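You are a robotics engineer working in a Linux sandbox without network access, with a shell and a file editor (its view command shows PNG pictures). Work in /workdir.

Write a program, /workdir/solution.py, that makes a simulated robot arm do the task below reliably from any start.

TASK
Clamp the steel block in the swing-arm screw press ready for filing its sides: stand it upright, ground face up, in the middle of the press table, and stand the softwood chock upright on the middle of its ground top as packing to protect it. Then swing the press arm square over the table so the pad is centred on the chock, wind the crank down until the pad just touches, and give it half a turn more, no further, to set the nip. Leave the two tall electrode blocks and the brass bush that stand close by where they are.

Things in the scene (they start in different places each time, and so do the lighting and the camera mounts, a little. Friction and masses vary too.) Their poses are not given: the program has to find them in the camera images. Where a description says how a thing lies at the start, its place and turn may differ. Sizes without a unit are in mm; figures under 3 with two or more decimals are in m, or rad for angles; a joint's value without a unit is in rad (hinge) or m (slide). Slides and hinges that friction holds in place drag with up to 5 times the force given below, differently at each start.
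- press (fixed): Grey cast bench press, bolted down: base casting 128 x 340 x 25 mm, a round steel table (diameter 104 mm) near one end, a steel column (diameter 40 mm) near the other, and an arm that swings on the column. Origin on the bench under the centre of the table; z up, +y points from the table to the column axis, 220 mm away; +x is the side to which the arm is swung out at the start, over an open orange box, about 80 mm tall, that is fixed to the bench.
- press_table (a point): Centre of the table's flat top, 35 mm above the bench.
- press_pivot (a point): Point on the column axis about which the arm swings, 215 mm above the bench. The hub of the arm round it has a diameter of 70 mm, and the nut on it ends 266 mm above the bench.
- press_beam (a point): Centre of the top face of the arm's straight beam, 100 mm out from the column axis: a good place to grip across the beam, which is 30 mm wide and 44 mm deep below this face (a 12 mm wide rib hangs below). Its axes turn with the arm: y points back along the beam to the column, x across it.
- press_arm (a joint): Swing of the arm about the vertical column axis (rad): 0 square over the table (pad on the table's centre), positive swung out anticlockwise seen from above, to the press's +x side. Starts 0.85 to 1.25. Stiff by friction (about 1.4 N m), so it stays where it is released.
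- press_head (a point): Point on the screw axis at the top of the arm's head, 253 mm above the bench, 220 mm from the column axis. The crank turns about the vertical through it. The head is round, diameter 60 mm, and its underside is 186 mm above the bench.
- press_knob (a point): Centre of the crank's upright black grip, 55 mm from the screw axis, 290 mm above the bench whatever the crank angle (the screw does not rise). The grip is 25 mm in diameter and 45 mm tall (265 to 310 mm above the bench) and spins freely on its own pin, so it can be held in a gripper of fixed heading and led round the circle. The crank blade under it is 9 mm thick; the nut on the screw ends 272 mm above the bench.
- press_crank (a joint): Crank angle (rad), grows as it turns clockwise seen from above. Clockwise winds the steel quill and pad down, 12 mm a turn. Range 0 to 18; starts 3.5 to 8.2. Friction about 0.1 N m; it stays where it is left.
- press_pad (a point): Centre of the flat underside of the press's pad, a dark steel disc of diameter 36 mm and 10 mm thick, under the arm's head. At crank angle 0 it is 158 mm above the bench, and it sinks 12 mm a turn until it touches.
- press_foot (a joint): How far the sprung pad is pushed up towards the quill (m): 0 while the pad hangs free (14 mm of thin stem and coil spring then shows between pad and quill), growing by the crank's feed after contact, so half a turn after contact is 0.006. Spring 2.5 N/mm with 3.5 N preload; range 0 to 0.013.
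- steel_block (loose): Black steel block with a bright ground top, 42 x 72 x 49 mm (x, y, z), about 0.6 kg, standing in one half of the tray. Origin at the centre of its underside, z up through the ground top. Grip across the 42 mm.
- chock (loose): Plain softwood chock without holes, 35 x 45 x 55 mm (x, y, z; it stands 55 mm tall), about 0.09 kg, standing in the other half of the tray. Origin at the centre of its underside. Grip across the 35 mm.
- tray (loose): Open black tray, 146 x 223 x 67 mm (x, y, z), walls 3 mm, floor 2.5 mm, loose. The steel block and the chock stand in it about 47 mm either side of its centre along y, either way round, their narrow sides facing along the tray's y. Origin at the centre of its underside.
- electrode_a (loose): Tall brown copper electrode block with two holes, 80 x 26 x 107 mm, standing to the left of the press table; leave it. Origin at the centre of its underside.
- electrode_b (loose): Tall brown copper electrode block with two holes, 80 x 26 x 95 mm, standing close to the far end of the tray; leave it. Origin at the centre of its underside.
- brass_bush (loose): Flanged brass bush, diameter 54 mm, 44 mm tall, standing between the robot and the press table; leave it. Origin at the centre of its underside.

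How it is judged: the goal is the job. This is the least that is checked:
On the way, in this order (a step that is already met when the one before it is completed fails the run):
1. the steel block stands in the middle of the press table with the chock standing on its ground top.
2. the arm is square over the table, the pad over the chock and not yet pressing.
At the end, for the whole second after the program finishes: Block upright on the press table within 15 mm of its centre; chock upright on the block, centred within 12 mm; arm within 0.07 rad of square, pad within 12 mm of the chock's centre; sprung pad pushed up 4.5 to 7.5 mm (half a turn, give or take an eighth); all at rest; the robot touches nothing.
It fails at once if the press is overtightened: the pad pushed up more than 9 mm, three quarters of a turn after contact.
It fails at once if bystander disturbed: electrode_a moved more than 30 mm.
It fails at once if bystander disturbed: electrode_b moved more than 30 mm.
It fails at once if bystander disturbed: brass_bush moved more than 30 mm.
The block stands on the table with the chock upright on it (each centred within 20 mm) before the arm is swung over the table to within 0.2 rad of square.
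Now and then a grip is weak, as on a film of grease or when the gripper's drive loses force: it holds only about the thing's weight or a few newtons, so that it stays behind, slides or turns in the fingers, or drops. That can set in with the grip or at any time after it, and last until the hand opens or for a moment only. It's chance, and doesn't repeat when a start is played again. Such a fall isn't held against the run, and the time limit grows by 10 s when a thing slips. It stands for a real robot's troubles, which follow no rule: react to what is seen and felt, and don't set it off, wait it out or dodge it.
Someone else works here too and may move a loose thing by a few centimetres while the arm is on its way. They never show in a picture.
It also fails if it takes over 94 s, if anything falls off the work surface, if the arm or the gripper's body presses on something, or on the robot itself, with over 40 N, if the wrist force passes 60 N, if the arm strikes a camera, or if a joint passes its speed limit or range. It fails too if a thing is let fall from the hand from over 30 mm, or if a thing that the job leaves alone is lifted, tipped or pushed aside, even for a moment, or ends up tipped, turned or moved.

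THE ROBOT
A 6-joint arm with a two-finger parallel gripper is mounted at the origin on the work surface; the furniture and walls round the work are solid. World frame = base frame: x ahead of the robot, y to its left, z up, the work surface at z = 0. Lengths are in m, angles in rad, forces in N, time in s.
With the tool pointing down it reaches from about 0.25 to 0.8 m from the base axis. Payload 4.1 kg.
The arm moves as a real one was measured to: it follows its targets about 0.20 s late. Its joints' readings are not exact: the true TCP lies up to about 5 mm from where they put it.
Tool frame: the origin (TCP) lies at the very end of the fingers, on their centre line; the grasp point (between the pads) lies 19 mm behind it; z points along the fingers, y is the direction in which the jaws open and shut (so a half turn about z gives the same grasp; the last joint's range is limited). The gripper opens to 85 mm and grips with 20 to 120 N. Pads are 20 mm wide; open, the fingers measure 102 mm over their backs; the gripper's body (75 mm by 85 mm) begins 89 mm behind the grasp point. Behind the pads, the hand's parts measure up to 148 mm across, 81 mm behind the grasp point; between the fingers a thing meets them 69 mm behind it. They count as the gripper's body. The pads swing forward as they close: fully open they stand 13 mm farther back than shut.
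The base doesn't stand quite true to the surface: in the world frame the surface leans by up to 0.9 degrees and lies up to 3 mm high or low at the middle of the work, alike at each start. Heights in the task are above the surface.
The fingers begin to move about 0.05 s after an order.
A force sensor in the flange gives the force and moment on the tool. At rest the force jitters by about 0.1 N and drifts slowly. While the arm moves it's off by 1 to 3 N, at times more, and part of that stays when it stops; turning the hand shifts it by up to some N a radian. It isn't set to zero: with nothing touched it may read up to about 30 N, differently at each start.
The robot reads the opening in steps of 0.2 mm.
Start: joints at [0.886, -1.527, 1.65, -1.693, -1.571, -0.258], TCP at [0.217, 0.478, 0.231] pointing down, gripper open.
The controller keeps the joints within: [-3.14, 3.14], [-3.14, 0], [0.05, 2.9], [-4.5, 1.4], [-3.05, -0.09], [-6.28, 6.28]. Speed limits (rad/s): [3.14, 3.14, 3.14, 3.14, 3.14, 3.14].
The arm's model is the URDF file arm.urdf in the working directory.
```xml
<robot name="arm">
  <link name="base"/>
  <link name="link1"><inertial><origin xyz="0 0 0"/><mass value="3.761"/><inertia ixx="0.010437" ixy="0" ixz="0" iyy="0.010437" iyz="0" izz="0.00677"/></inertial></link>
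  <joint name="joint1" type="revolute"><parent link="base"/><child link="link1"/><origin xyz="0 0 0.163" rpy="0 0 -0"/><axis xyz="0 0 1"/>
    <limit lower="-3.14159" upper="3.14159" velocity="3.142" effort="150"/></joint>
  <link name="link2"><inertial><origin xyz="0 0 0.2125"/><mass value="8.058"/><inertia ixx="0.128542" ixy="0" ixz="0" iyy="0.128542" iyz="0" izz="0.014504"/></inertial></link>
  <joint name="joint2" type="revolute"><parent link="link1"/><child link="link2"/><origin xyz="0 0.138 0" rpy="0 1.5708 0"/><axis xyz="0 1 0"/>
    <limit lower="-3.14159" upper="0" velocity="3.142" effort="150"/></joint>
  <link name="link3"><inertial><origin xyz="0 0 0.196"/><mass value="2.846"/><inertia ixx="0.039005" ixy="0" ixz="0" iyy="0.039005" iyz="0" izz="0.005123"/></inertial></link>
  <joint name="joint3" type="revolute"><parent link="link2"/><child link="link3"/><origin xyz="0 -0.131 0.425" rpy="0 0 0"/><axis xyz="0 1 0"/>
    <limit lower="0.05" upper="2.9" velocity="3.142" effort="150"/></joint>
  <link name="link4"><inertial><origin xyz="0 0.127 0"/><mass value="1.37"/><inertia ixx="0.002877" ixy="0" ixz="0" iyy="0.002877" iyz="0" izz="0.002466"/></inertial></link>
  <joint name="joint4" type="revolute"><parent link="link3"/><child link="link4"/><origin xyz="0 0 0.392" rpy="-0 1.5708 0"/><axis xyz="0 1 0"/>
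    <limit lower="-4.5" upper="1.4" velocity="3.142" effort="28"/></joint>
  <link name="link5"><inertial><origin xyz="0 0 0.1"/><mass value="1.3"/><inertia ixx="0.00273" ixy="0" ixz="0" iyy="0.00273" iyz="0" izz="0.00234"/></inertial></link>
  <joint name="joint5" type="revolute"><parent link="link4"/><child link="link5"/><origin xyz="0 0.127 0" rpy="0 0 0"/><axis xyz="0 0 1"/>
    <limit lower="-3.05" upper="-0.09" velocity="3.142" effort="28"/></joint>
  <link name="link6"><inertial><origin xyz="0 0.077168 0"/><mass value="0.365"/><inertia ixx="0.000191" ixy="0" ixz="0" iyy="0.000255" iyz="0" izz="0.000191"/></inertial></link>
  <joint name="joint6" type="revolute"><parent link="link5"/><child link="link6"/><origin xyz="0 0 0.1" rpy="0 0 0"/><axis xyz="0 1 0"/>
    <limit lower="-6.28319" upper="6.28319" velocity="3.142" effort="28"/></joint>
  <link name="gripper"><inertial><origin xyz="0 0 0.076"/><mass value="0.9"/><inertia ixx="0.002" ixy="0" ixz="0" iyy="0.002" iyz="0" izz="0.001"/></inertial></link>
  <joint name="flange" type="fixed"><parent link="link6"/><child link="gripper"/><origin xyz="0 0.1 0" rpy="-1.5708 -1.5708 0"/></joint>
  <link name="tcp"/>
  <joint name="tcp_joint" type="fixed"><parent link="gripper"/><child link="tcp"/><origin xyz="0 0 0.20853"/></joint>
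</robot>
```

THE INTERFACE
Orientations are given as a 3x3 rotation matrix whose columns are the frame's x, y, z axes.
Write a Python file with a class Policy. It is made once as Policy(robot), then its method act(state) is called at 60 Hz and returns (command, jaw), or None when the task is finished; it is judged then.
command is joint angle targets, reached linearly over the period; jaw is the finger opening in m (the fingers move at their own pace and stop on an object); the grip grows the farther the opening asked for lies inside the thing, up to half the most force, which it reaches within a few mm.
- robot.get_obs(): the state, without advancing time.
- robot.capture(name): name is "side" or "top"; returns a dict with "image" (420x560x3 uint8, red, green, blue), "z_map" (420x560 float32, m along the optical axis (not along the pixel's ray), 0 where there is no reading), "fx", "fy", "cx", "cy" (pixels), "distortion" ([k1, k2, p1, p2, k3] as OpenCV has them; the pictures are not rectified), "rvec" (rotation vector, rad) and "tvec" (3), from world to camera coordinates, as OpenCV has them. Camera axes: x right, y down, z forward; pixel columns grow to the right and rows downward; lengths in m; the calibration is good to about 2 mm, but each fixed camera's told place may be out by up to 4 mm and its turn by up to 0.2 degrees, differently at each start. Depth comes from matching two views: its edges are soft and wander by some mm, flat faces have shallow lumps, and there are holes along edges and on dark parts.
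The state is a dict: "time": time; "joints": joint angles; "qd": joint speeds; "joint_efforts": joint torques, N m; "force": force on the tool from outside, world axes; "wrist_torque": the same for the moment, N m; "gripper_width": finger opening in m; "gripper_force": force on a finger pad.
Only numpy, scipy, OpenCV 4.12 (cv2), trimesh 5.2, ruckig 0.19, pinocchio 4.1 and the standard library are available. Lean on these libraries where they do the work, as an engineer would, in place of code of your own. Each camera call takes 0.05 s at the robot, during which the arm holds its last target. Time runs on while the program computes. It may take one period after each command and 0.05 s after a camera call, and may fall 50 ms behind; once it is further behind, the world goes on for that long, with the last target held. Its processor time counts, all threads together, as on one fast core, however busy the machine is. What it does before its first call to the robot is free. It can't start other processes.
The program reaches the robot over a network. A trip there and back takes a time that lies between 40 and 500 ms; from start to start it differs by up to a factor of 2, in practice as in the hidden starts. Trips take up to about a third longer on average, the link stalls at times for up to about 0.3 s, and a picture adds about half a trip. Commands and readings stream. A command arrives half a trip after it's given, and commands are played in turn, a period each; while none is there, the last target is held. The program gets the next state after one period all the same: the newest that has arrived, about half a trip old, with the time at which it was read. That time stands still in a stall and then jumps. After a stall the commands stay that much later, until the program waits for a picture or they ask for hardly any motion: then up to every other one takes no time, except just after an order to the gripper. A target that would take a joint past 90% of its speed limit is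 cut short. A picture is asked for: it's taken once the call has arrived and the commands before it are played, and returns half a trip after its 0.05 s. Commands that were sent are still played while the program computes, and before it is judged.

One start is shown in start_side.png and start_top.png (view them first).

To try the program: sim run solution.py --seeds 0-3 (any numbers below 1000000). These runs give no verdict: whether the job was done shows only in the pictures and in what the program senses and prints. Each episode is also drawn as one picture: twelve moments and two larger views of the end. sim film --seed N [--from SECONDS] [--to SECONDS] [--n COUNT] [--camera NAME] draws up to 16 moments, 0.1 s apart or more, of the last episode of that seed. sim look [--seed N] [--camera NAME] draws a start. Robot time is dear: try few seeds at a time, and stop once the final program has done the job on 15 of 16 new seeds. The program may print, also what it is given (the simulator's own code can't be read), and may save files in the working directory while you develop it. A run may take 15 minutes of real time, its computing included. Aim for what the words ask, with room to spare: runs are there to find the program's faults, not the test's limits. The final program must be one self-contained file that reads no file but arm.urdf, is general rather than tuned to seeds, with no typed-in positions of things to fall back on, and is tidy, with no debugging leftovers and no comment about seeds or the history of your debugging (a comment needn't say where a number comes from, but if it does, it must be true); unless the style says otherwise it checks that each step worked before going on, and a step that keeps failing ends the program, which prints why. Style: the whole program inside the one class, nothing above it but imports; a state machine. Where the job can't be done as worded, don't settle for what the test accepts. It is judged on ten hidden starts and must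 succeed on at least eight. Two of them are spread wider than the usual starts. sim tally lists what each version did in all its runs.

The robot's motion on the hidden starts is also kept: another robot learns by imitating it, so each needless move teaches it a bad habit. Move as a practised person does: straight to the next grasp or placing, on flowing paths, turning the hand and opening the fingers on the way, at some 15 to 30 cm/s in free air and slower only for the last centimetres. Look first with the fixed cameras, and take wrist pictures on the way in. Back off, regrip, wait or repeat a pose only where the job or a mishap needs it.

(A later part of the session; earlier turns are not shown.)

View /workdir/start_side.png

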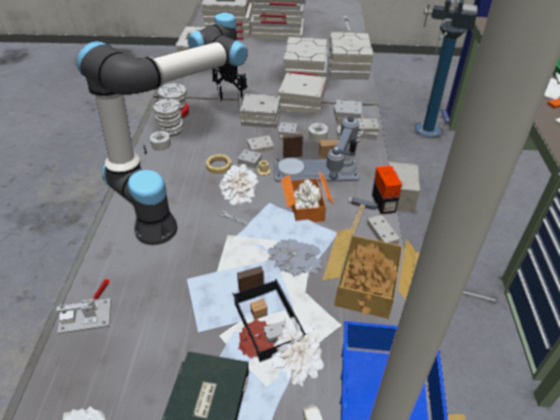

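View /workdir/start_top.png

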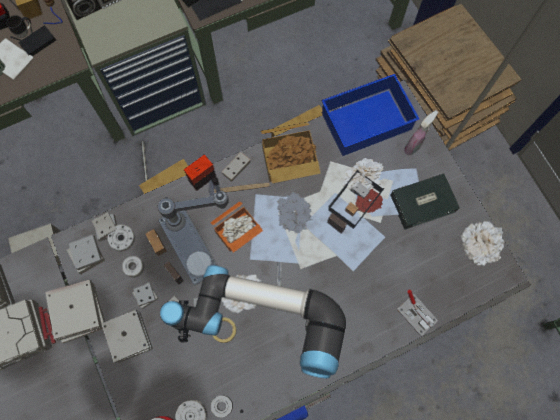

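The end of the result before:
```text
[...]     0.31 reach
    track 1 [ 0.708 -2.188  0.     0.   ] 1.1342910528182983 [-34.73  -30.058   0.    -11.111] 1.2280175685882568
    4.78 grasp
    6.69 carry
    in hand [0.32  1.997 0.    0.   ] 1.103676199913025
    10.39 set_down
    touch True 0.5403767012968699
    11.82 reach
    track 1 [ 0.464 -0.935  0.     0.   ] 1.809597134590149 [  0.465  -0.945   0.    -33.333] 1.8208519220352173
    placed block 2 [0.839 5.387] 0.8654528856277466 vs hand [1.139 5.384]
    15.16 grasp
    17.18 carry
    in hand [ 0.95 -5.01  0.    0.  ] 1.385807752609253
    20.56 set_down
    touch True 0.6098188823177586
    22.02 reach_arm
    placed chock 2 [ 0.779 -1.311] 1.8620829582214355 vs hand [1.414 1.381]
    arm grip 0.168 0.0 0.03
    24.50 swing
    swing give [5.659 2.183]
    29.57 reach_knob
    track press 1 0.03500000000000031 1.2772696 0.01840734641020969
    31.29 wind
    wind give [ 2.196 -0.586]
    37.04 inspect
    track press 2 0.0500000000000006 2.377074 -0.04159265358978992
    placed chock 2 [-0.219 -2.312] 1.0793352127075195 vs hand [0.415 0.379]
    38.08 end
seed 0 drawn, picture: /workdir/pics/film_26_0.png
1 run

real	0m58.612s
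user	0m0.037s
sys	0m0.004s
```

View /workdir/pics/film_26_0.png

```bash
cd /workdir; cat > lg.py <<'E'
import sys,pickle,glob,numpy as np,cv2
np.set_printoptions(precision=1,suppress=True,linewidth=220,sign=' ',floatmode='fixed')
def load(i=-1): return pickle.load(open(sorted(glob.glob('logs/*.pkl'))[i] if isinstance(i,int) else i,'rb'))
def show(log,t0,t1,k):
    f0=None
    for st,o,h,j,m in [l for l in log if t0<=l[1]['time']<=t1][::k]:
        if f0 is None: f0=o['force']; m0=o['wrist_torque']
        print('%.2f %-9s'%(o['time'],st),h[:3]*1e3,'err',(m-h[:3])*1e3,'F',o['force']-f0,'M',(o['wrist_torque']-m0)*100,'j %.1f w %.1f g %.1f'%(j*1e3,o['gripper_width']*1e3,o['gripper_force']))
if __name__=='__main__':
    a=sys.argv[1]; log,sh=load(a if '/' in a else int(a)); show(log,float(sys.argv[2]),float(sys.argv[3]),int(sys.argv[4]))
E
python3 lg.py -1 5.6 7.6 4; python3 lg.py -1 10 12.2 3;  python3 lg.py -1 20.5 22.3 4; python3 lg.py -1 25.8 30 6; python3 lg.py -1 32.2 37.5 6
cat > sh.py <<'E'
from lg import *; from ortho import proj
a=sys.argv[1]; log,sh=load(a if '/' in a else int(a)); T=[]
for t,st,n,c,h in sh[2:]:
    P=h[:3]-[0,0,.05]; u,v=np.round(proj(c,P)[0]).astype(int); r=48
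    im=cv2.resize(np.ascontiguousarray(cv2.copyMakeBorder(c['image'],r,r,r,r,0)[v:v+2*r,u:u+2*r,::-1]),None,fx=5,fy=5,interpolation=cv2.INTER_CUBIC)
    cv2.putText(im,'%.1f %s'%(t,st),(5,20),0,.6,(0,255,0),2); T.append(im)
T+=[0*T[0]]*(-len(T)%4); cv2.imwrite('pics/a.png',np.vstack([np.hstack(T[i:i+4]) for i in range(0,len(T),4)]))
E
python3 sh.py -1
```

View /workdir/pics/a.png

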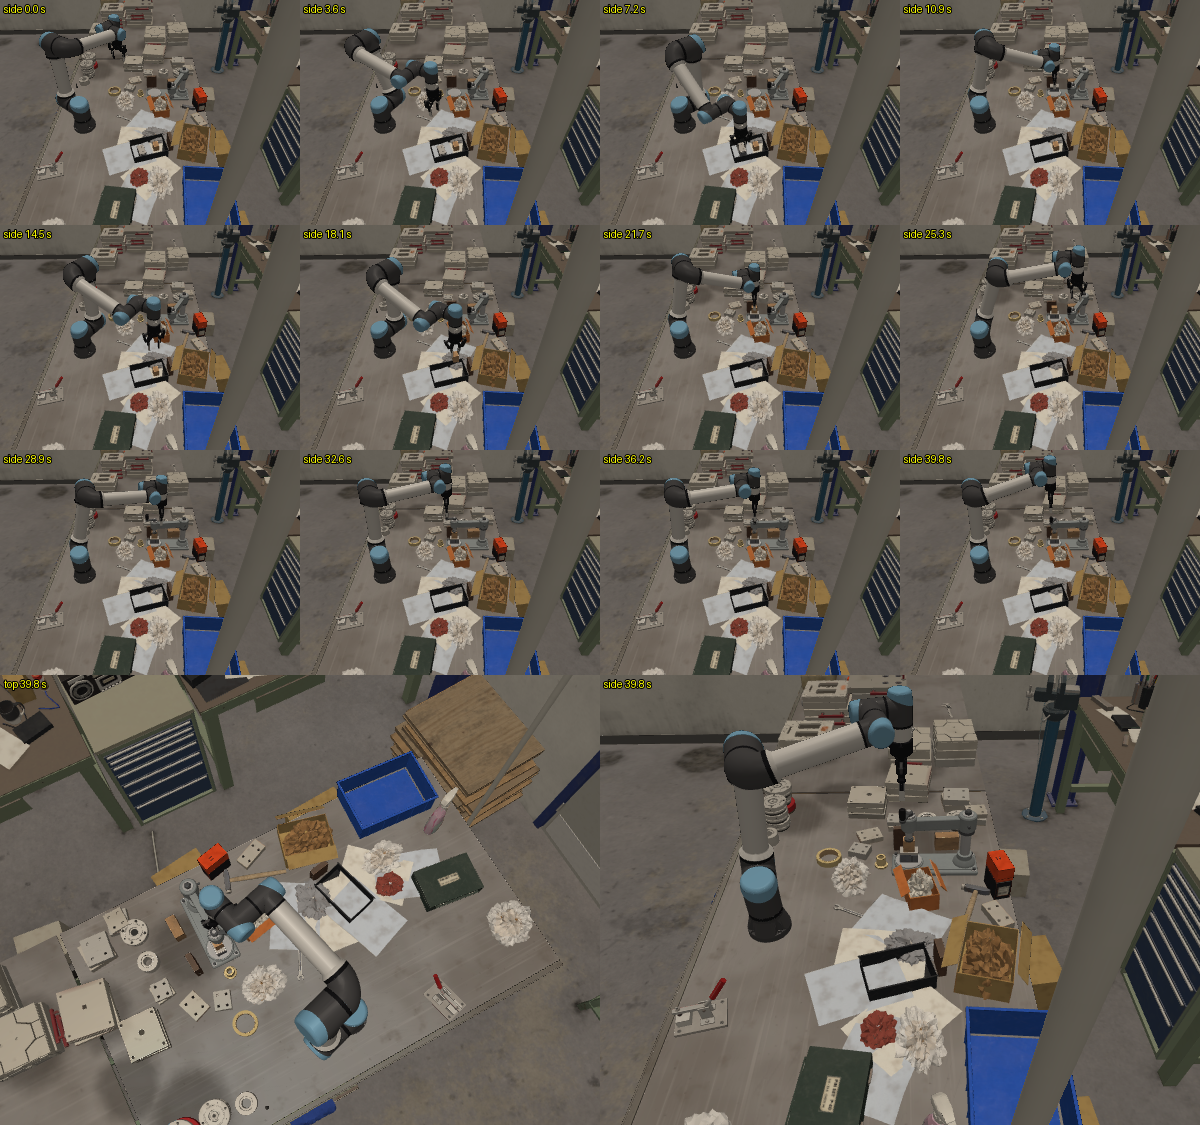

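```text
5.61 grasp     [ 411.2 -253.5   59.7] err [ 0.3 -0.4 39.7] F [ 0.0  0.0  0.0] M [ 0.0  0.0  0.0] j 64.0 w 63.9 g 0.0
5.67 grasp     [ 411.2 -253.5   54.0] err [ 0.3 -0.3 34.3] F [ 0.7 -0.6 -0.1] M [-0.5  0.6  1.3] j 64.0 w 63.9 g 0.0
5.75 grasp     [ 411.2 -253.5   49.2] err [ 0.2 -0.2 27.0] F [ 0.2 -1.1 -0.6] M [ 3.1  0.3  1.5] j 64.0 w 63.9 g 0.0
5.82 grasp     [ 411.2 -253.5   44.6] err [ 0.1 -0.1 22.6] F [ 0.1 -0.9 -0.9] M [-0.1  1.4  0.9] j 64.0 w 63.9 g 0.0
5.88 grasp     [ 411.2 -253.5   39.9] err [ 0.1 -0.1 20.1] F [ 0.1 -1.3 -0.2] M [ 0.8 -0.5 -0.5] j 64.0 w 63.9 g 0.0
5.94 grasp     [ 411.2 -253.5   35.2] err [ 0.1 -0.1 19.3] F [ 0.7 -0.6 -0.7] M [-0.6  0.6  1.3] j 64.0 w 63.9 g 0.0
6.01 grasp     [ 411.2 -253.5   30.7] err [ 0.0 -0.1 18.4] F [ 0.1  0.1 -0.4] M [ 0.6 -0.2  2.6] j 64.0 w 63.9 g 0.0
6.08 grasp     [ 411.2 -253.5   27.4] err [ 0.1 -0.1 15.9] F [-0.0  0.2 -1.2] M [ 2.3  1.7  0.7] j 64.0 w 63.9 g 0.0
6.14 grasp     [ 411.2 -253.5   26.5] err [ 0.1 -0.1 12.6] F [-0.4 -0.4 -0.6] M [ 1.4  0.7  0.5] j 64.0 w 63.9 g 0.0
6.21 grasp     [ 411.2 -253.5   26.5] err [ 0.1 -0.0  8.2] F [-0.4 -1.0 -0.8] M [ 0.5  0.0 -0.7] j 64.0 w 63.9 g 0.0
6.28 grasp     [ 411.2 -253.5   26.5] err [-0.0  0.0  4.7] F [-0.5 -0.6 -1.1] M [-0.3 -0.2  0.5] j 64.0 w 63.9 g 0.0
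6.35 grasp     [ 411.2 -253.5   26.5] err [-0.0  0.0  2.3] F [-0.1 -0.4 -0.6] M [ 2.2  0.6  1.0] j 34.0 w 63.9 g 0.0
6.42 grasp     [ 411.2 -253.5   26.5] err [-0.0  0.1  1.2] F [-0.3 -0.4 -1.1] M [-0.6  0.7 -0.9] j 34.0 w 63.9 g 0.0
6.47 grasp     [ 411.2 -253.5   26.5] err [-0.0  0.0  0.7] F [-0.2 -0.2 -0.6] M [ 1.9  0.0  0.4] j 34.0 w 58.1 g 0.0
6.54 grasp     [ 411.2 -253.5   26.5] err [-0.0 -0.0  0.3] F [-0.1 -0.6 -0.7] M [ 1.5  0.1  0.5] j 34.0 w 48.0 g 0.0
6.62 grasp     [ 411.2 -253.5   26.5] err [ 0.3 -0.4  0.7] F [-1.0 -0.1 11.2] M [ 12.7  45.8   0.3] j 34.0 w 38.7 g 59.4
6.67 grasp     [ 411.2 -253.5   26.5] err [ 0.4 -0.4  0.8] F [-2.3  1.9 13.5] M [64.9 80.6 -0.7] j 34.0 w 38.7 g 59.7
6.75 carry     [ 411.2 -253.5   26.8] err [ 0.4 -0.4  0.5] F [-2.4  2.2 14.1] M [71.2 87.8 -1.4] j 34.0 w 38.7 g 59.8
6.81 carry     [ 411.2 -253.5   29.0] err [ 0.4 -0.5 -1.7] F [-2.5  2.0 14.0] M [ 74.7  90.2   1.1] j 34.0 w 38.7 g 59.8
6.88 carry     [ 411.2 -253.5   34.6] err [ 0.4 -0.5 -7.2] F [-1.4  0.7 10.3] M [35.1 53.1 -0.2] j 34.0 w 38.7 g 59.6
6.95 carry     [ 411.2 -253.5   43.7] err [  0.2  -0.2 -16.1] F [ 0.1 -0.8 -6.3] M [-6.1 -7.7  0.9] j 34.0 w 38.5 g 61.0
7.01 carry     [ 411.2 -253.5   56.4] err [ -0.4   0.3 -27.6] F [-0.4 -0.5 -8.4] M [ 5.5  5.2  0.7] j 34.0 w 38.5 g 61.1
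7.08 carry     [ 411.2 -253.5   72.5] err [ -0.5   0.5 -39.0] F [ 0.1 -0.4 -8.7] M [ 0.8  0.9  1.5] j 34.0 w 38.5 g 61.1
7.14 carry     [ 411.2 -253.5   90.7] err [ -0.4   0.4 -50.9] F [-0.2  0.1 -7.8] M [ 2.3 -0.1  1.9] j 34.0 w 38.5 g 61.1
7.22 carry     [ 411.2 -253.5  109.3] err [ -0.3   0.3 -58.0] F [-0.4  0.3 -9.3] M [ 2.8  0.6  1.4] j 34.0 w 38.5 g 61.1
7.28 carry     [ 411.3 -251.6  127.8] err [ -0.3  -1.8 -64.8] F [-0.2 -0.9 -9.4] M [ 2.6 -1.3  2.1] j 34.0 w 38.5 g 61.1
7.35 carry     [ 411.8 -244.2  144.6] err [ -0.5  -9.4 -63.9] F [ 1.0 -0.8 -7.4] M [-0.8 -0.6  1.4] j 34.0 w 38.5 g 61.1
7.41 carry     [ 412.7 -230.4  155.6] err [ -1.2 -23.0 -60.0] F [-0.7 -0.3 -7.5] M [-14.4   2.3   0.3] j 34.0 w 38.5 g 61.1
7.48 carry     [ 413.9 -213.5  159.7] err [ -2.0 -37.6 -44.6] F [-0.2 -1.5 -7.3] M [-31.7   2.4   2.0] j 34.0 w 38.5 g 61.1
7.54 carry     [ 415.0 -196.0  160.0] err [ -2.7 -49.9 -30.8] F [ 0.2 -1.7 -6.7] M [-36.0   2.3   0.2] j 34.0 w 38.5 g 61.1
10.01 carry     [ 496.5  335.4   84.1] err [-1.3 -4.5 34.6] F [ 0.0  0.0  0.0] M [ 0.0  0.0  0.0] j 34.0 w 38.5 g 61.2
10.06 carry     [ 496.5  335.4   84.0] err [-1.0 -2.8 25.7] F [ 1.2  0.0  1.1] M [-6.5 -1.5 -0.7] j 34.0 w 38.5 g 61.1
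10.12 carry     [ 496.5  335.4   84.0] err [-0.7 -1.6 17.0] F [ 1.7 -1.5 -0.1] M [-10.6   1.4  -1.7] j 34.0 w 38.5 g 61.1
10.16 carry     [ 496.5  335.4   84.0] err [-0.7 -1.1 11.9] F [ 0.4 -0.7 -0.1] M [-13.5   3.5  -1.7] j 34.0 w 38.5 g 61.1
10.21 carry     [ 496.5  335.4   84.0] err [-0.6 -0.8  7.5] F [-0.1 -1.3  0.6] M [-13.9   4.7  -1.3] j 34.0 w 38.5 g 61.1
10.26 carry     [ 496.5  335.4   84.0] err [-0.6 -0.5  4.4] F [-0.1 -1.6  0.7] M [-16.2   4.8  -2.5] j 34.0 w 38.5 g 61.1
10.31 carry     [ 496.5  335.4   84.0] err [-0.5 -0.4  2.5] F [ 0.7 -2.2  1.4] M [-15.9   2.8  -0.9] j 34.0 w 38.5 g 61.1
10.36 carry     [ 496.5  335.4   84.0] err [-0.5 -0.3  1.3] F [ 0.6 -2.2  1.7] M [-17.6   3.6  -3.3] j 34.0 w 38.5 g 61.1
10.55 set_down  [ 496.5  335.4   84.0] err [-0.4 -0.2 -0.3] F [ 0.8 -1.5  2.0] M [-16.1   4.9  -0.2] j 34.0 w 38.5 g 61.1
10.60 set_down  [ 496.5  335.4   83.4] err [-0.4 -0.2  0.2] F [ 0.9 -1.6  2.2] M [-16.7   5.1  -0.1] j 34.0 w 38.5 g 61.1
10.64 set_down  [ 496.4  335.4   81.5] err [-0.3 -0.2  2.0] F [ 0.5 -1.8  1.9] M [-14.7   6.0  -0.8] j 34.0 w 38.5 g 61.1
10.69 set_down  [ 496.4  335.4   78.5] err [-0.3 -0.2  5.0] F [ 0.7 -1.6  2.3] M [-16.5   4.4  -0.3] j 34.0 w 38.5 g 61.1
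10.75 set_down  [ 496.3  335.4   75.0] err [-0.2 -0.1  8.2] F [ 0.4 -1.8  2.6] M [-15.8   4.5  -0.2] j 34.0 w 38.5 g 61.1
10.79 set_down  [ 496.2  335.4   71.5] err [-0.1 -0.1 11.1] F [ 0.0 -2.1  2.7] M [-18.1   3.5  -1.7] j 34.0 w 38.5 g 61.1
10.84 set_down  [ 496.2  335.4   68.1] err [-0.1 -0.1 13.2] F [ 0.6 -2.0  2.3] M [-17.2   5.0  -1.8] j 34.0 w 38.5 g 61.1
10.90 set_down  [ 496.2  335.4   65.2] err [-0.1 -0.1 13.6] F [ 1.1 -1.9  2.3] M [-17.3   3.3  -2.4] j 34.0 w 38.5 g 61.1
10.94 set_down  [ 496.2  335.4   63.7] err [-0.2 -0.1 12.9] F [ 0.9 -2.1  1.8] M [-16.2   5.4  -1.2] j 34.0 w 38.5 g 61.1
10.99 set_down  [ 496.2  335.4   63.1] err [-0.2 -0.1 10.7] F [ 0.6 -1.7  1.6] M [-15.7   4.7  -0.8] j 34.0 w 38.5 g 61.1
11.05 set_down  [ 496.2  335.4   62.7] err [-0.3 -0.1  7.6] F [ 1.5 -1.6  1.7] M [-16.4   3.6  -2.7] j 34.0 w 38.5 g 61.1
11.09 set_down  [ 496.2  335.4   62.3] err [-0.4 -0.2  5.9] F [ 0.7 -2.3  1.3] M [-18.3   5.9  -0.8] j 34.0 w 38.5 g 61.1
11.15 set_down  [ 496.2  335.4   61.9] err [-0.4 -0.2  4.0] F [ 0.1 -1.7  1.1] M [-16.0   4.8  -1.2] j 34.0 w 38.5 g 61.1
11.19 set_down  [ 496.2  335.4   61.5] err [-0.4 -0.2  3.2] F [ 0.1 -1.5  1.3] M [-17.3   5.1  -0.1] j 34.0 w 38.5 g 61.1
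11.25 set_down  [ 496.2  335.4   61.1] err [-0.4 -0.2  2.3] F [ 0.5 -1.7  1.7] M [-16.4   4.8  -0.1] j 34.0 w 38.5 g 61.1
11.30 set_down  [ 496.2  335.4   60.7] err [-0.4 -0.2  1.9] F [ 0.2 -2.0  1.9] M [-18.6   5.9  -1.4] j 34.0 w 38.5 g 61.1
11.34 set_down  [ 496.2  335.4   60.3] err [-0.4 -0.2  1.8] F [ 0.3 -1.6  1.5] M [-15.9   5.1  -1.1] j 34.0 w 38.5 g 61.1
11.39 set_down  [ 496.2  335.4   59.9] err [-0.4 -0.2  1.6] F [ 0.4 -1.8  1.9] M [-16.6   5.0  -1.4] j 34.0 w 38.5 g 61.1
11.44 set_down  [ 496.2  335.4   59.5] err [-0.4 -0.2  1.6] F [ 0.5 -2.0  1.4] M [-16.3   5.3  -2.0] j 34.0 w 38.5 g 61.1
11.49 set_down  [ 496.2  335.4   59.1] err [-0.4 -0.2  1.5] F [ 0.4 -1.6  1.5] M [-16.6   5.4  -1.8] j 34.0 w 38.5 g 61.1
11.54 set_down  [ 496.2  335.4   58.7] err [-0.4 -0.2  1.5] F [ 0.6 -1.8  1.5] M [-15.8   3.8  -0.4] j 34.0 w 38.5 g 61.1
11.60 set_down  [ 496.2  335.4   58.3] err [-0.4 -0.1  1.4] F [-0.4 -1.9  5.7] M [-18.2  17.0  -1.0] j 34.0 w 38.5 g 61.5
11.65 set_down  [ 496.2  335.4   59.5] err [-0.2 -0.1  0.0] F [-0.7 -2.0  9.0] M [-21.8  25.2  -0.1] j 64.0 w 38.5 g 61.7
11.69 set_down  [ 496.2  335.4   59.5] err [-0.1 -0.0 -0.1] F [-1.5 -2.8 12.6] M [-30.0  40.9  -1.0] j 64.0 w 38.5 g 62.0
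11.74 set_down  [ 496.2  335.4   59.5] err [ 0.2  0.1 -0.1] F [-1.7 -3.2 15.8] M [-37.3  57.9  -1.1] j 64.0 w 38.5 g 62.3
11.79 set_down  [ 496.2  335.4   59.5] err [-0.1 -0.0 -0.6] F [ 0.6 -1.8  7.3] M [-17.2   7.6  -0.9] j 64.0 w 44.3 g 0.0
11.85 reach     [ 496.2  335.4   59.7] err [-0.1 -0.0 -0.6] F [ 0.6 -1.9  8.1] M [-17.8   5.4  -0.5] j 64.0 w 53.2 g 0.0
11.89 reach     [ 496.2  335.4   60.6] err [-0.0 -0.0 -1.4] F [ 1.1 -2.0  7.7] M [-19.9   5.9  -0.3] j 64.0 w 59.3 g 0.0
11.94 reach     [ 496.2  335.4   63.1] err [-0.0 -0.0 -3.8] F [ 1.0 -1.5  7.8] M [-16.5   4.3  -1.5] j 64.0 w 63.7 g 0.0
11.99 reach     [ 496.2  335.4   67.6] err [-0.0 -0.0 -8.2] F [ 0.9 -1.6  7.7] M [-17.4   3.9  -2.5] j 64.0 w 63.9 g 0.0
12.04 reach     [ 496.2  335.4   74.1] err [ -0.1  -0.0 -14.3] F [ 0.7 -1.8  7.2] M [-17.8   3.7  -2.8] j 64.0 w 63.9 g 0.0
12.10 reach     [ 496.2  335.4   82.6] err [ -0.1  -0.0 -21.6] F [ 0.7 -1.8  6.6] M [-18.3   3.3  -1.3] j 64.0 w 63.9 g 0.0
12.14 reach     [ 496.2  335.4   93.1] err [ -0.1  -0.1 -30.4] F [ 1.1 -1.9  6.3] M [-17.9   3.1  -1.8] j 64.0 w 63.9 g 0.0
12.19 reach     [ 496.2  335.4  105.5] err [ -0.2  -0.1 -39.4] F [ 0.7 -2.1  6.2] M [-20.1   4.7  -0.2] j 64.0 w 63.9 g 0.0
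20.51 carry     [ 496.9  332.7  139.0] err [-0.4 -0.9  1.3] F [ 0.0  0.0  0.0] M [ 0.0  0.0  0.0] j 27.0 w 31.6 g 59.5
20.71 set_down  [ 496.8  332.7  139.0] err [-0.1 -0.1  0.1] F [ 0.2  0.2  0.1] M [-1.1  1.4  1.9] j 27.0 w 31.6 g 59.5
20.77 set_down  [ 496.8  332.7  137.9] err [-0.0 -0.1  1.0] F [-0.0 -0.0  0.4] M [-1.7 -0.5  1.6] j 27.0 w 31.6 g 59.5
20.84 set_down  [ 496.6  332.7  134.6] err [ 0.2 -0.1  4.3] F [ 0.2 -0.1  0.5] M [-0.8  0.1  2.6] j 27.0 w 31.6 g 59.5
20.92 set_down  [ 496.3  332.7  130.0] err [ 0.5 -0.0  8.6] F [-0.3  0.0  0.4] M [-1.9  1.7  0.9] j 27.0 w 31.6 g 59.5
20.98 set_down  [ 496.0  332.8  125.3] err [ 0.8 -0.0 12.4] F [ 0.4 -0.2  0.6] M [-1.5  1.8  2.2] j 27.0 w 31.6 g 59.5
21.05 set_down  [ 495.9  332.8  121.1] err [ 0.7 -0.0 13.9] F [-0.4  0.1  0.8] M [-1.9  2.2  2.2] j 27.0 w 31.6 g 59.5
21.11 set_down  [ 495.9  332.8  118.7] err [  0.6   0.0  13.4] F [ 0.7  0.3  1.3] M [-0.9  0.6  1.1] j 27.0 w 31.6 g 59.5
21.18 set_down  [ 495.9  332.8  117.9] err [ 0.4 -0.0 10.3] F [-0.1 -0.1  0.8] M [-0.1  0.9  1.9] j 27.0 w 31.6 g 59.5
21.24 set_down  [ 495.9  332.8  117.4] err [ 0.2 -0.0  7.1] F [ 0.5  0.1  0.6] M [-1.3  1.9  3.1] j 27.0 w 31.6 g 59.5
21.31 set_down  [ 495.9  332.8  116.9] err [ 0.0 -0.0  4.7] F [-0.6  0.5 -0.1] M [ 0.1  2.1  1.3] j 27.0 w 31.6 g 59.5
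21.38 set_down  [ 495.9  332.8  116.3] err [-0.1 -0.0  3.4] F [-0.3  0.4  0.7] M [-1.1  0.4  2.8] j 27.0 w 31.6 g 59.5
21.44 set_down  [ 495.9  332.8  115.8] err [-0.1 -0.0  2.7] F [-0.2  0.5  0.7] M [ 0.3  0.3  2.6] j 27.0 w 31.6 g 59.5
21.52 set_down  [ 495.9  332.8  115.3] err [-0.1 -0.1  2.2] F [-0.2  0.4  0.5] M [ 0.5  1.2  1.6] j 27.0 w 31.6 g 59.5
21.58 set_down  [ 495.9  332.8  114.7] err [-0.1 -0.0  2.0] F [-0.2  0.6  0.1] M [-0.5  2.5  1.2] j 27.0 w 31.6 g 59.5
21.64 set_down  [ 495.9  332.8  114.2] err [-0.1 -0.0  2.0] F [ 0.0  0.6  0.2] M [-0.4  1.7  2.9] j 27.0 w 31.6 g 59.5
21.71 set_down  [ 495.9  332.8  113.7] err [-0.0 -0.0  2.0] F [-0.1  0.3  0.1] M [-0.0  1.7  1.9] j 27.0 w 31.6 g 59.5
21.77 set_down  [ 495.9  332.8  113.1] err [-0.1 -0.0  1.9] F [ 0.2  0.6  0.3] M [-0.4  0.0  2.6] j 27.0 w 31.6 g 59.5
21.85 set_down  [ 495.9  332.8  112.6] err [ 0.0  0.0  2.0] F [-0.7 -0.0  6.7] M [-9.4 28.0  2.0] j 27.0 w 31.6 g 60.1
21.91 set_down  [ 495.9  332.8  114.6] err [ 0.2  0.1 -0.1] F [-1.9 -0.6 10.9] M [-16.3  48.8   1.5] j 57.0 w 31.6 g 60.5
21.98 set_down  [ 495.9  332.8  114.6] err [ 0.4  0.2 -0.2] F [-0.1  0.5  2.5] M [ 4.3 -3.7  1.3] j 57.0 w 33.1 g 36.1
22.05 reach_arm [ 495.9  332.8  114.6] err [-0.0 -0.0 -0.7] F [-0.2  0.3  1.9] M [-1.0  2.3  2.3] j 57.0 w 43.6 g 0.0
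22.11 reach_arm [ 495.9  332.8  115.7] err [-0.0  0.0 -1.5] F [ 0.1  0.3  1.8] M [-1.9  1.8  3.0] j 57.0 w 52.4 g 0.0
22.18 reach_arm [ 495.9  332.8  119.5] err [ 0.0 -0.0 -5.1] F [-0.0  0.4  1.4] M [-0.7  0.3  2.1] j 57.0 w 57.1 g 0.0
22.24 reach_arm [ 495.9  332.8  126.8] err [ -0.0  -0.0 -12.1] F [-0.2  0.4  1.4] M [-1.4  1.1  1.5] j 57.0 w 57.1 g 0.0
25.81 swing     [ 640.8  178.3  217.5] err [  0.1   0.0  17.9] F [ 0.0  0.0  0.0] M [ 0.0  0.0  0.0] j 58.0 w 58.1 g 0.0
25.91 swing     [ 640.8  178.3  214.1] err [  0.1   0.0  14.0] F [ 0.4  0.3  0.2] M [-1.5 -0.5 -1.5] j 58.0 w 58.1 g 0.0
26.01 swing     [ 640.8  178.3  214.0] err [ 0.0 -0.0  7.5] F [-0.2  0.0  0.2] M [ 0.7 -1.3 -0.9] j 58.0 w 58.1 g 0.0
26.11 swing     [ 640.8  178.3  214.0] err [-0.0 -0.0  3.1] F [ 0.7 -0.2  0.1] M [-0.3 -0.6 -0.9] j 58.0 w 58.1 g 0.0
26.21 swing     [ 640.8  178.3  214.0] err [-0.0 -0.0  1.1] F [ 0.1 -0.2 -0.5] M [-0.7 -1.0 -1.0] j 27.0 w 58.1 g 0.0
26.31 swing     [ 640.8  178.3  214.0] err [-0.0 -0.0  0.4] F [ 0.2 -0.1 -0.6] M [-2.1 -1.3 -0.2] j 27.0 w 47.0 g 0.0
26.42 swing     [ 640.8  178.3  214.0] err [-0.8  0.4  0.4] F [-15.9   0.8  11.7] M [  26.9  483.7   17.6] j 27.0 w 31.1 g 6.7
26.51 swing     [ 640.8  178.3  214.0] err [-0.3  0.1  0.8] F [-6.1 -1.2  9.8] M [-24.6 212.6  74.2] j 27.0 w 27.7 g 37.0
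26.61 swing     [ 640.4  178.4  214.2] err [ 0.1  0.0  0.7] F [-5.9 -1.3  9.5] M [-20.9 212.8  74.7] j 27.0 w 27.7 g 37.0
26.71 swing     [ 638.5  179.3  214.4] err [ 2.1 -1.0  0.5] F [-5.4 -1.1  8.7] M [-15.5 195.5  74.9] j 27.0 w 27.7 g 36.9
26.82 swing     [ 634.3  181.5  214.5] err [ 6.0 -3.1  0.4] F [ 0.7 -2.1  5.3] M [-42.6   8.2  91.0] j 27.0 w 27.7 g 37.1
26.91 swing     [ 628.1  185.2  214.6] err [11.1 -6.2  0.3] F [ 2.9 -1.6  3.9] M [-47.4 -49.7 106.6] j 27.0 w 27.7 g 37.6
26.92 swing     [ 620.1  190.5  214.7] err [ 19.0 -11.5   0.2] F [ 3.0 -1.8  3.9] M [-48.6 -50.0 106.6] j 27.0 w 27.7 g 37.6
26.92 swing     [ 610.8  197.6  214.8] err [ 28.2 -18.5   0.1] F [ 3.0 -1.8  3.9] M [-48.6 -50.0 106.6] j 27.0 w 27.7 g 37.6
27.22 swing     [ 601.8  205.5  214.8] err [ 28.7 -21.8   0.1] F [ 1.9 -2.8  2.6] M [-67.7  -6.1 103.3] j 27.0 w 27.7 g 37.3
27.31 swing     [ 593.3  214.0  214.9] err [ 35.0 -29.1   0.0] F [ 3.8 -4.2  1.4] M [-103.6  -37.6  117.3] j 27.0 w 27.7 g 37.9
27.41 swing     [ 585.5  223.1  214.9] err [ 37.2 -34.7  -0.0] F [ 1.0 -6.9  3.1] M [-173.1   29.1  124.0] j 27.0 w 27.7 g 38.3
27.51 swing     [ 578.2  232.7  215.0] err [ 36.5 -38.8  -0.0] F [-1.1 -9.1  4.8] M [-260.3  130.6  130.3] j 27.0 w 27.7 g 38.5
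27.61 swing     [ 571.6  242.8  215.1] err [ 34.4 -42.0  -0.1] F [ -5.4 -12.4   5.3] M [-341.4  240.1  132.4] j 27.0 w 27.7 g 38.9
27.71 swing     [ 565.6  253.3  215.2] err [ 31.7 -44.7  -0.2] F [-10.0 -15.0   6.7] M [-411.2  360.5  135.4] j 27.0 w 27.7 g 39.2
27.81 swing     [ 560.3  264.1  215.3] err [ 28.6 -46.9  -0.3] F [-12.7 -16.7   8.4] M [-461.7  481.0  140.7] j 27.0 w 27.7 g 39.5
27.91 swing     [ 555.8  275.4  215.5] err [ 25.4 -48.9  -0.5] F [-14.6 -19.8   9.0] M [-501.9  560.1  129.7] j 27.0 w 27.7 g 39.8
28.01 swing     [ 552.0  286.8  215.7] err [ 22.0 -50.6  -0.6] F [-18.5 -18.5   9.3] M [-502.3  657.8  128.8] j 27.0 w 27.7 g 39.8
28.12 swing     [ 549.2  297.2  215.9] err [ 17.8 -49.7  -0.7] F [-21.5 -17.9  10.3] M [-478.2  727.7  127.6] j 27.0 w 27.7 g 39.8
28.21 swing     [ 547.4  305.3  216.1] err [ 14.3 -47.8  -0.9] F [-23.0 -15.9   9.9] M [-440.1  756.2  124.8] j 27.0 w 27.7 g 39.5
28.31 swing     [ 546.2  310.9  216.2] err [ 10.4 -42.3  -1.0] F [-22.4 -14.9   8.0] M [-386.4  755.9  121.2] j 27.0 w 27.7 g 39.2
28.41 swing     [ 545.3  315.1  216.4] err [  7.1 -35.0  -1.1] F [-21.6 -13.9   6.5] M [-315.3  721.4  114.5] j 27.0 w 27.7 g 38.7
28.52 swing     [ 544.6  319.2  216.5] err [  4.4 -27.6  -1.2] F [-17.8 -11.4   1.9] M [-228.9  607.9  108.3] j 27.0 w 27.7 g 38.0
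28.61 swing     [ 544.1  323.3  216.5] err [  3.0 -23.4  -1.1] F [-11.9  -8.3  -1.7] M [-166.7  472.3  106.3] j 27.0 w 27.7 g 37.6
28.72 swing     [ 543.8  327.2  216.5] err [  1.9 -19.9  -1.1] F [-5.8 -5.9 -4.8] M [-120.6  302.1  107.9] j 27.0 w 27.7 g 37.4
28.82 swing     [ 543.7  329.3  216.3] err [  1.2 -16.8  -1.0] F [-1.7 -6.6 -8.0] M [-95.4 164.9 112.3] j 27.0 w 27.7 g 37.3
28.92 swing     [ 543.6  329.6  216.2] err [  0.7 -12.7  -0.8] F [ 2.2 -5.7 -9.5] M [-81.8  60.2 114.8] j 27.0 w 27.7 g 37.4
29.02 swing     [ 543.6  329.6  216.2] err [ 0.3 -8.5 -0.8] F [ 4.8 -4.9 -9.5] M [-74.6  -6.1 118.0] j 27.0 w 27.7 g 37.4
29.11 swing     [ 543.6  329.6  216.2] err [ 0.1 -5.0 -0.8] F [ 5.8 -4.8 -9.8] M [-65.2 -39.0 116.3] j 27.0 w 27.7 g 37.3
29.21 swing     [ 543.6  329.6  216.2] err [-0.0 -2.3 -0.8] F [ 6.5 -5.3 -9.6] M [-59.4 -64.5 114.7] j 27.0 w 27.7 g 37.3
29.32 swing     [ 543.6  329.6  216.2] err [-0.1 -1.0 -0.8] F [ 6.8 -5.0 -8.6] M [-65.0 -77.7 117.4] j 27.0 w 27.7 g 37.4
29.41 swing     [ 543.6  329.6  216.2] err [-0.1 -0.6 -0.9] F [ 6.9 -5.2 -8.4] M [-65.5 -79.0 118.0] j 27.0 w 27.7 g 37.5
29.52 swing     [ 543.6  329.6  216.2] err [-0.1 -0.4 -0.9] F [ 6.9 -4.8 -8.7] M [-64.8 -78.2 119.2] j 58.0 w 27.7 g 37.5
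29.61 reach_knob [ 543.6  329.6  216.3] err [-0.0 -0.1 -0.6] F [ 3.5 -3.1 -0.8] M [-17.6   2.7   3.5] j 58.0 w 38.7 g 0.0
29.71 reach_knob [ 543.6  329.6  219.8] err [ 0.0 -0.0 -3.6] F [ 3.8 -3.6 -0.8] M [-17.8   3.1   1.4] j 58.0 w 53.7 g 0.0
29.81 reach_knob [ 543.6  329.6  230.8] err [ -0.0  -0.0 -14.2] F [ 3.8 -3.0 -1.0] M [-18.2   0.6   2.4] j 58.0 w 58.1 g 0.0
29.91 reach_knob [ 543.6  329.6  249.8] err [ -0.1  -0.1 -30.4] F [ 4.1 -3.0 -2.3] M [-19.9   3.1   2.4] j 58.0 w 58.1 g 0.0
32.20 wind      [ 442.3  321.7  297.8] err [  0.1   1.7  18.9] F [ 0.0  0.0  0.0] M [ 0.0  0.0  0.0] j 55.0 w 54.9 g 0.0
32.30 wind      [ 442.3  321.7  290.8] err [  0.1   0.7  17.7] F [ 0.7 -0.1 -0.2] M [ 3.9 -1.1 -1.5] j 55.0 w 54.9 g 0.0
32.40 wind      [ 442.3  321.7  284.3] err [  0.1   0.3  17.1] F [ 0.1  0.5  0.5] M [ 4.0 -0.2 -0.2] j 55.0 w 54.9 g 0.0
32.51 wind      [ 442.3  321.7  282.0] err [  0.1   0.1  11.9] F [ 0.2  0.4  0.1] M [ 2.5 -2.1 -0.4] j 55.0 w 54.9 g 0.0
32.61 wind      [ 442.3  321.7  282.0] err [ 0.0  0.1  5.8] F [-0.1 -0.6  0.4] M [ 2.4 -0.1 -0.8] j 55.0 w 54.9 g 0.0
32.70 wind      [ 442.3  321.7  282.0] err [-0.0  0.0  2.5] F [ 0.3  0.2  0.5] M [ 4.5 -1.6  1.2] j 55.0 w 54.9 g 0.0
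32.80 wind      [ 442.3  321.7  282.0] err [-0.0 -0.0  0.9] F [-0.1 -0.0  0.5] M [ 4.8  0.6  1.2] j 18.0 w 54.9 g 0.0
32.90 wind      [ 442.3  321.7  282.0] err [ 0.0 -0.0  0.4] F [-0.3  0.1  0.7] M [ 4.0  1.9  2.2] j 18.0 w 54.9 g 0.0
33.01 wind      [ 442.3  321.7  282.0] err [-0.0 -0.0  0.1] F [-0.5 -0.0  0.6] M [ 4.9  2.1 -0.7] j 18.0 w 40.4 g 0.0
33.11 wind      [ 442.3  321.7  282.0] err [ 0.0  0.3  0.2] F [-0.6  2.7  2.9] M [ 78.3   8.0   1.3] j 18.0 w 25.5 g 1.0
33.21 wind      [ 442.3  321.7  282.0] err [ 0.1  0.2  0.7] F [-1.6  0.8  8.3] M [ 27.3  48.7   0.5] j 18.0 w 20.1 g 60.6
33.30 wind      [ 442.3  321.9  282.0] err [ 0.1 -0.0  0.7] F [-1.8  0.6  8.1] M [ 28.6  49.6   0.8] j 18.0 w 20.1 g 60.5
33.40 wind      [ 442.3  324.1  282.0] err [ 0.2 -2.2  0.7] F [-1.7  0.7  8.1] M [24.6 49.3 -1.1] j 18.0 w 20.1 g 60.5
33.50 wind      [ 442.6  329.2  282.0] err [-0.2 -7.0  0.7] F [-2.1 -2.2  8.9] M [-60.0  62.2  -0.1] j 18.0 w 20.1 g 60.6
33.60 wind      [ 444.1  337.1  282.0] err [ -1.8 -13.4   0.7] F [-3.5 -3.0  8.7] M [-68.5 119.6   0.3] j 18.0 w 20.1 g 60.7
33.71 wind      [ 447.9  347.3  282.0] err [ -5.6 -19.1   0.6] F [-8.8 -2.7 10.2] M [-64.8 265.8  -2.0] j 18.0 w 20.1 g 60.8
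33.80 wind      [ 454.2  357.3  282.0] err [-11.2 -22.9   0.6] F [-14.0  -1.9  11.2] M [-18.2 446.8  -1.0] j 18.0 w 20.1 g 60.8
33.90 wind      [ 462.3  365.8  282.0] err [-17.0 -22.3   0.6] F [-20.9   2.5  11.7] M [ 120.3  638.6    2.5] j 18.0 w 20.1 g 60.9
34.00 wind      [ 471.9  372.5  282.0] err [-22.0 -18.9   0.7] F [-20.0   7.2   9.7] M [ 254.5  597.2    2.0] j 18.0 w 20.1 g 60.7
34.10 wind      [ 482.8  376.8  282.0] err [-25.0 -14.8   0.6] F [-9.9  5.4  6.1] M [187.9 291.0  -0.2] j 18.0 w 20.1 g 60.3
34.21 wind      [ 494.5  378.4  282.0] err [-27.0  -8.6   0.6] F [-8.1  6.7  4.2] M [ 216.6  217.7    2.8] j 18.0 w 20.1 g 60.3
34.30 wind      [ 506.4  377.5  282.0] err [-29.2  -3.0   0.6] F [-6.0  6.8  3.3] M [ 218.4  157.3    0.4] j 18.0 w 20.1 g 60.2
34.40 wind      [ 517.7  374.0  282.0] err [-29.4   3.5   0.6] F [-4.3  6.8  3.2] M [ 223.9  106.9    0.6] j 18.0 w 20.1 g 60.2
34.50 wind      [ 528.0  368.1  282.0] err [-28.0   9.8   0.5] F [-2.1  7.5  3.8] M [ 227.6   60.8    1.1] j 18.0 w 20.1 g 60.2
34.60 wind      [ 536.8  360.1  282.0] err [-25.4  15.6   0.5] F [-1.1  6.7  3.5] M [ 230.0   16.7    1.0] j 18.0 w 20.1 g 60.2
34.70 wind      [ 543.6  350.4  282.0] err [-21.4  20.7   0.5] F [ 0.5  7.3  3.2] M [235.1 -29.7   1.1] j 18.0 w 20.1 g 60.1
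34.80 wind      [ 548.2  339.4  282.0] err [-16.4  25.0   0.6] F [ 3.4  9.5  2.9] M [ 271.0 -112.3    1.3] j 18.0 w 20.1 g 60.2
34.90 wind      [ 550.4  327.8  282.0] err [-10.7  27.9   0.5] F [  5.8  10.2   2.7] M [ 283.9 -206.0    1.9] j 18.0 w 20.1 g 60.1
35.01 wind      [ 550.0  316.1  282.0] err [-3.9 28.5  0.6] F [ 12.8   9.5   0.4] M [ 290.4 -377.9    0.6] j 18.0 w 20.1 g 60.0
35.11 wind      [ 547.9  306.2  282.0] err [  2.1  27.1   0.5] F [20.0  7.3 -0.8] M [ 233.8 -567.0    2.5] j 18.0 w 20.1 g 59.8
35.21 wind      [ 545.0  298.6  282.0] err [  6.3  22.8   0.5] F [22.2  3.1 -0.9] M [  97.2 -655.8    0.1] j 18.0 w 20.1 g 59.7
35.31 wind      [ 541.3  291.8  282.0] err [  9.1  18.9   0.5] F [19.8 -1.1  0.5] M [ -34.3 -616.5    0.7] j 18.0 w 20.1 g 59.8
35.40 wind      [ 536.6  285.6  282.0] err [ 11.6  16.9   0.6] F [18.2 -3.7 -0.6] M [-110.5 -538.0   -0.2] j 18.0 w 20.1 g 59.9
35.50 wind      [ 530.9  280.2  282.0] err [ 13.8  14.6   0.6] F [15.5 -5.8  1.3] M [-164.0 -464.3    0.6] j 18.0 w 20.1 g 60.0
35.60 wind      [ 524.5  275.6  282.0] err [ 15.8  12.4   0.6] F [13.5 -6.8  1.1] M [-206.0 -398.9   -1.6] j 18.0 w 20.1 g 60.0
35.70 wind      [ 517.5  272.1  282.0] err [ 17.5  10.0   0.6] F [11.4 -7.9  1.6] M [-236.3 -339.7    0.5] j 18.0 w 20.1 g 60.1
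35.81 wind      [ 510.0  269.7  282.0] err [ 18.3   7.1   0.6] F [10.1 -7.3  2.1] M [-244.9 -267.7   -1.5] j 18.0 w 20.1 g 60.2
35.91 wind      [ 502.2  268.5  282.0] err [ 19.2   4.5   0.6] F [ 7.8 -8.9  3.1] M [-252.3 -216.8   -1.6] j 18.0 w 20.1 g 60.2
36.00 wind      [ 494.3  268.3  282.0] err [ 20.4   2.0   0.6] F [ 6.5 -8.9  4.2] M [-258.9 -175.4   -1.6] j 18.0 w 20.1 g 60.3
36.11 wind      [ 486.5  269.4  282.0] err [19.8 -0.9  0.6] F [ 4.5 -9.4  4.5] M [-273.7 -132.3   -2.3] j 18.0 w 20.1 g 60.3
36.20 wind      [ 479.5  271.3  282.0] err [19.6 -3.5  0.6] F [ 3.0 -9.7  4.8] M [-273.7  -94.7   -2.8] j 18.0 w 20.1 g 60.4
36.30 wind      [ 475.1  273.0  282.0] err [16.1 -4.7  0.6] F [ 2.2 -9.8  5.2] M [-280.5  -51.8   -2.7] j 18.0 w 20.1 g 60.5
36.41 wind      [ 473.4  273.6  282.0] err [10.2 -3.8  0.6] F [ 0.2 -8.9  5.2] M [-285.5   -9.8   -3.4] j 18.0 w 20.1 g 60.5
36.50 wind      [ 473.2  273.5  282.0] err [ 5.6 -2.3  0.6] F [ 0.3 -8.6  6.2] M [-250.0    7.0   -2.2] j 18.0 w 20.1 g 60.5
36.61 wind      [ 473.2  273.5  282.0] err [ 2.4 -1.1  0.7] F [ 0.4 -6.2  6.6] M [-180.4   -3.7   -2.1] j 18.0 w 20.1 g 60.5
36.71 wind      [ 473.2  273.5  282.0] err [ 1.2 -0.7  0.7] F [ 0.7 -5.0  6.7] M [-139.4  -18.6   -2.4] j 18.0 w 20.1 g 60.6
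36.81 wind      [ 473.2  273.5  282.0] err [ 0.7 -0.5  0.7] F [ 1.1 -4.7  6.9] M [-125.1  -24.9    0.2] j 18.0 w 20.1 g 60.6
36.90 wind      [ 473.2  273.5  282.0] err [ 0.6 -0.4  0.7] F [ 1.3 -4.4  7.1] M [-118.0  -29.9   -2.0] j 55.0 w 20.1 g 60.6
37.00 wind      [ 473.2  273.5  282.0] err [ 0.4 -0.4  0.5] F [ 2.4 -2.7 -1.8] M [-70.1 -47.8  -2.0] j 55.0 w 23.8 g 13.3
37.10 inspect   [ 473.2  273.5  282.6] err [ 0.0 -0.0 -0.6] F [ 0.6 -0.3  0.1] M [ 2.3 -2.0  0.3] j 55.0 w 38.5 g 0.0
37.21 inspect   [ 473.2  273.5  288.4] err [-0.0  0.0 -6.3] F [ 0.6 -0.3 -0.1] M [ 2.6 -1.7 -1.4] j 55.0 w 54.1 g 0.0
37.31 inspect   [ 473.2  273.5  302.0] err [ -0.1   0.0 -18.9] F [ 0.5 -0.5 -0.6] M [ 1.5  0.1 -1.0] j 55.0 w 54.9 g 0.0
37.40 inspect   [ 473.2  273.5  320.9] err [ -0.1  -0.1 -33.6] F [ 0.5 -0.2 -1.1] M [ 2.3 -1.0 -1.4] j 55.0 w 54.9 g 0.0
37.50 inspect   [ 473.2  273.5  339.1] err [ -0.0  -0.0 -41.4] F [ 0.3 -1.0 -1.7] M [ 2.4 -0.3 -0.9] j 55.0 w 54.9 g 0.0
```

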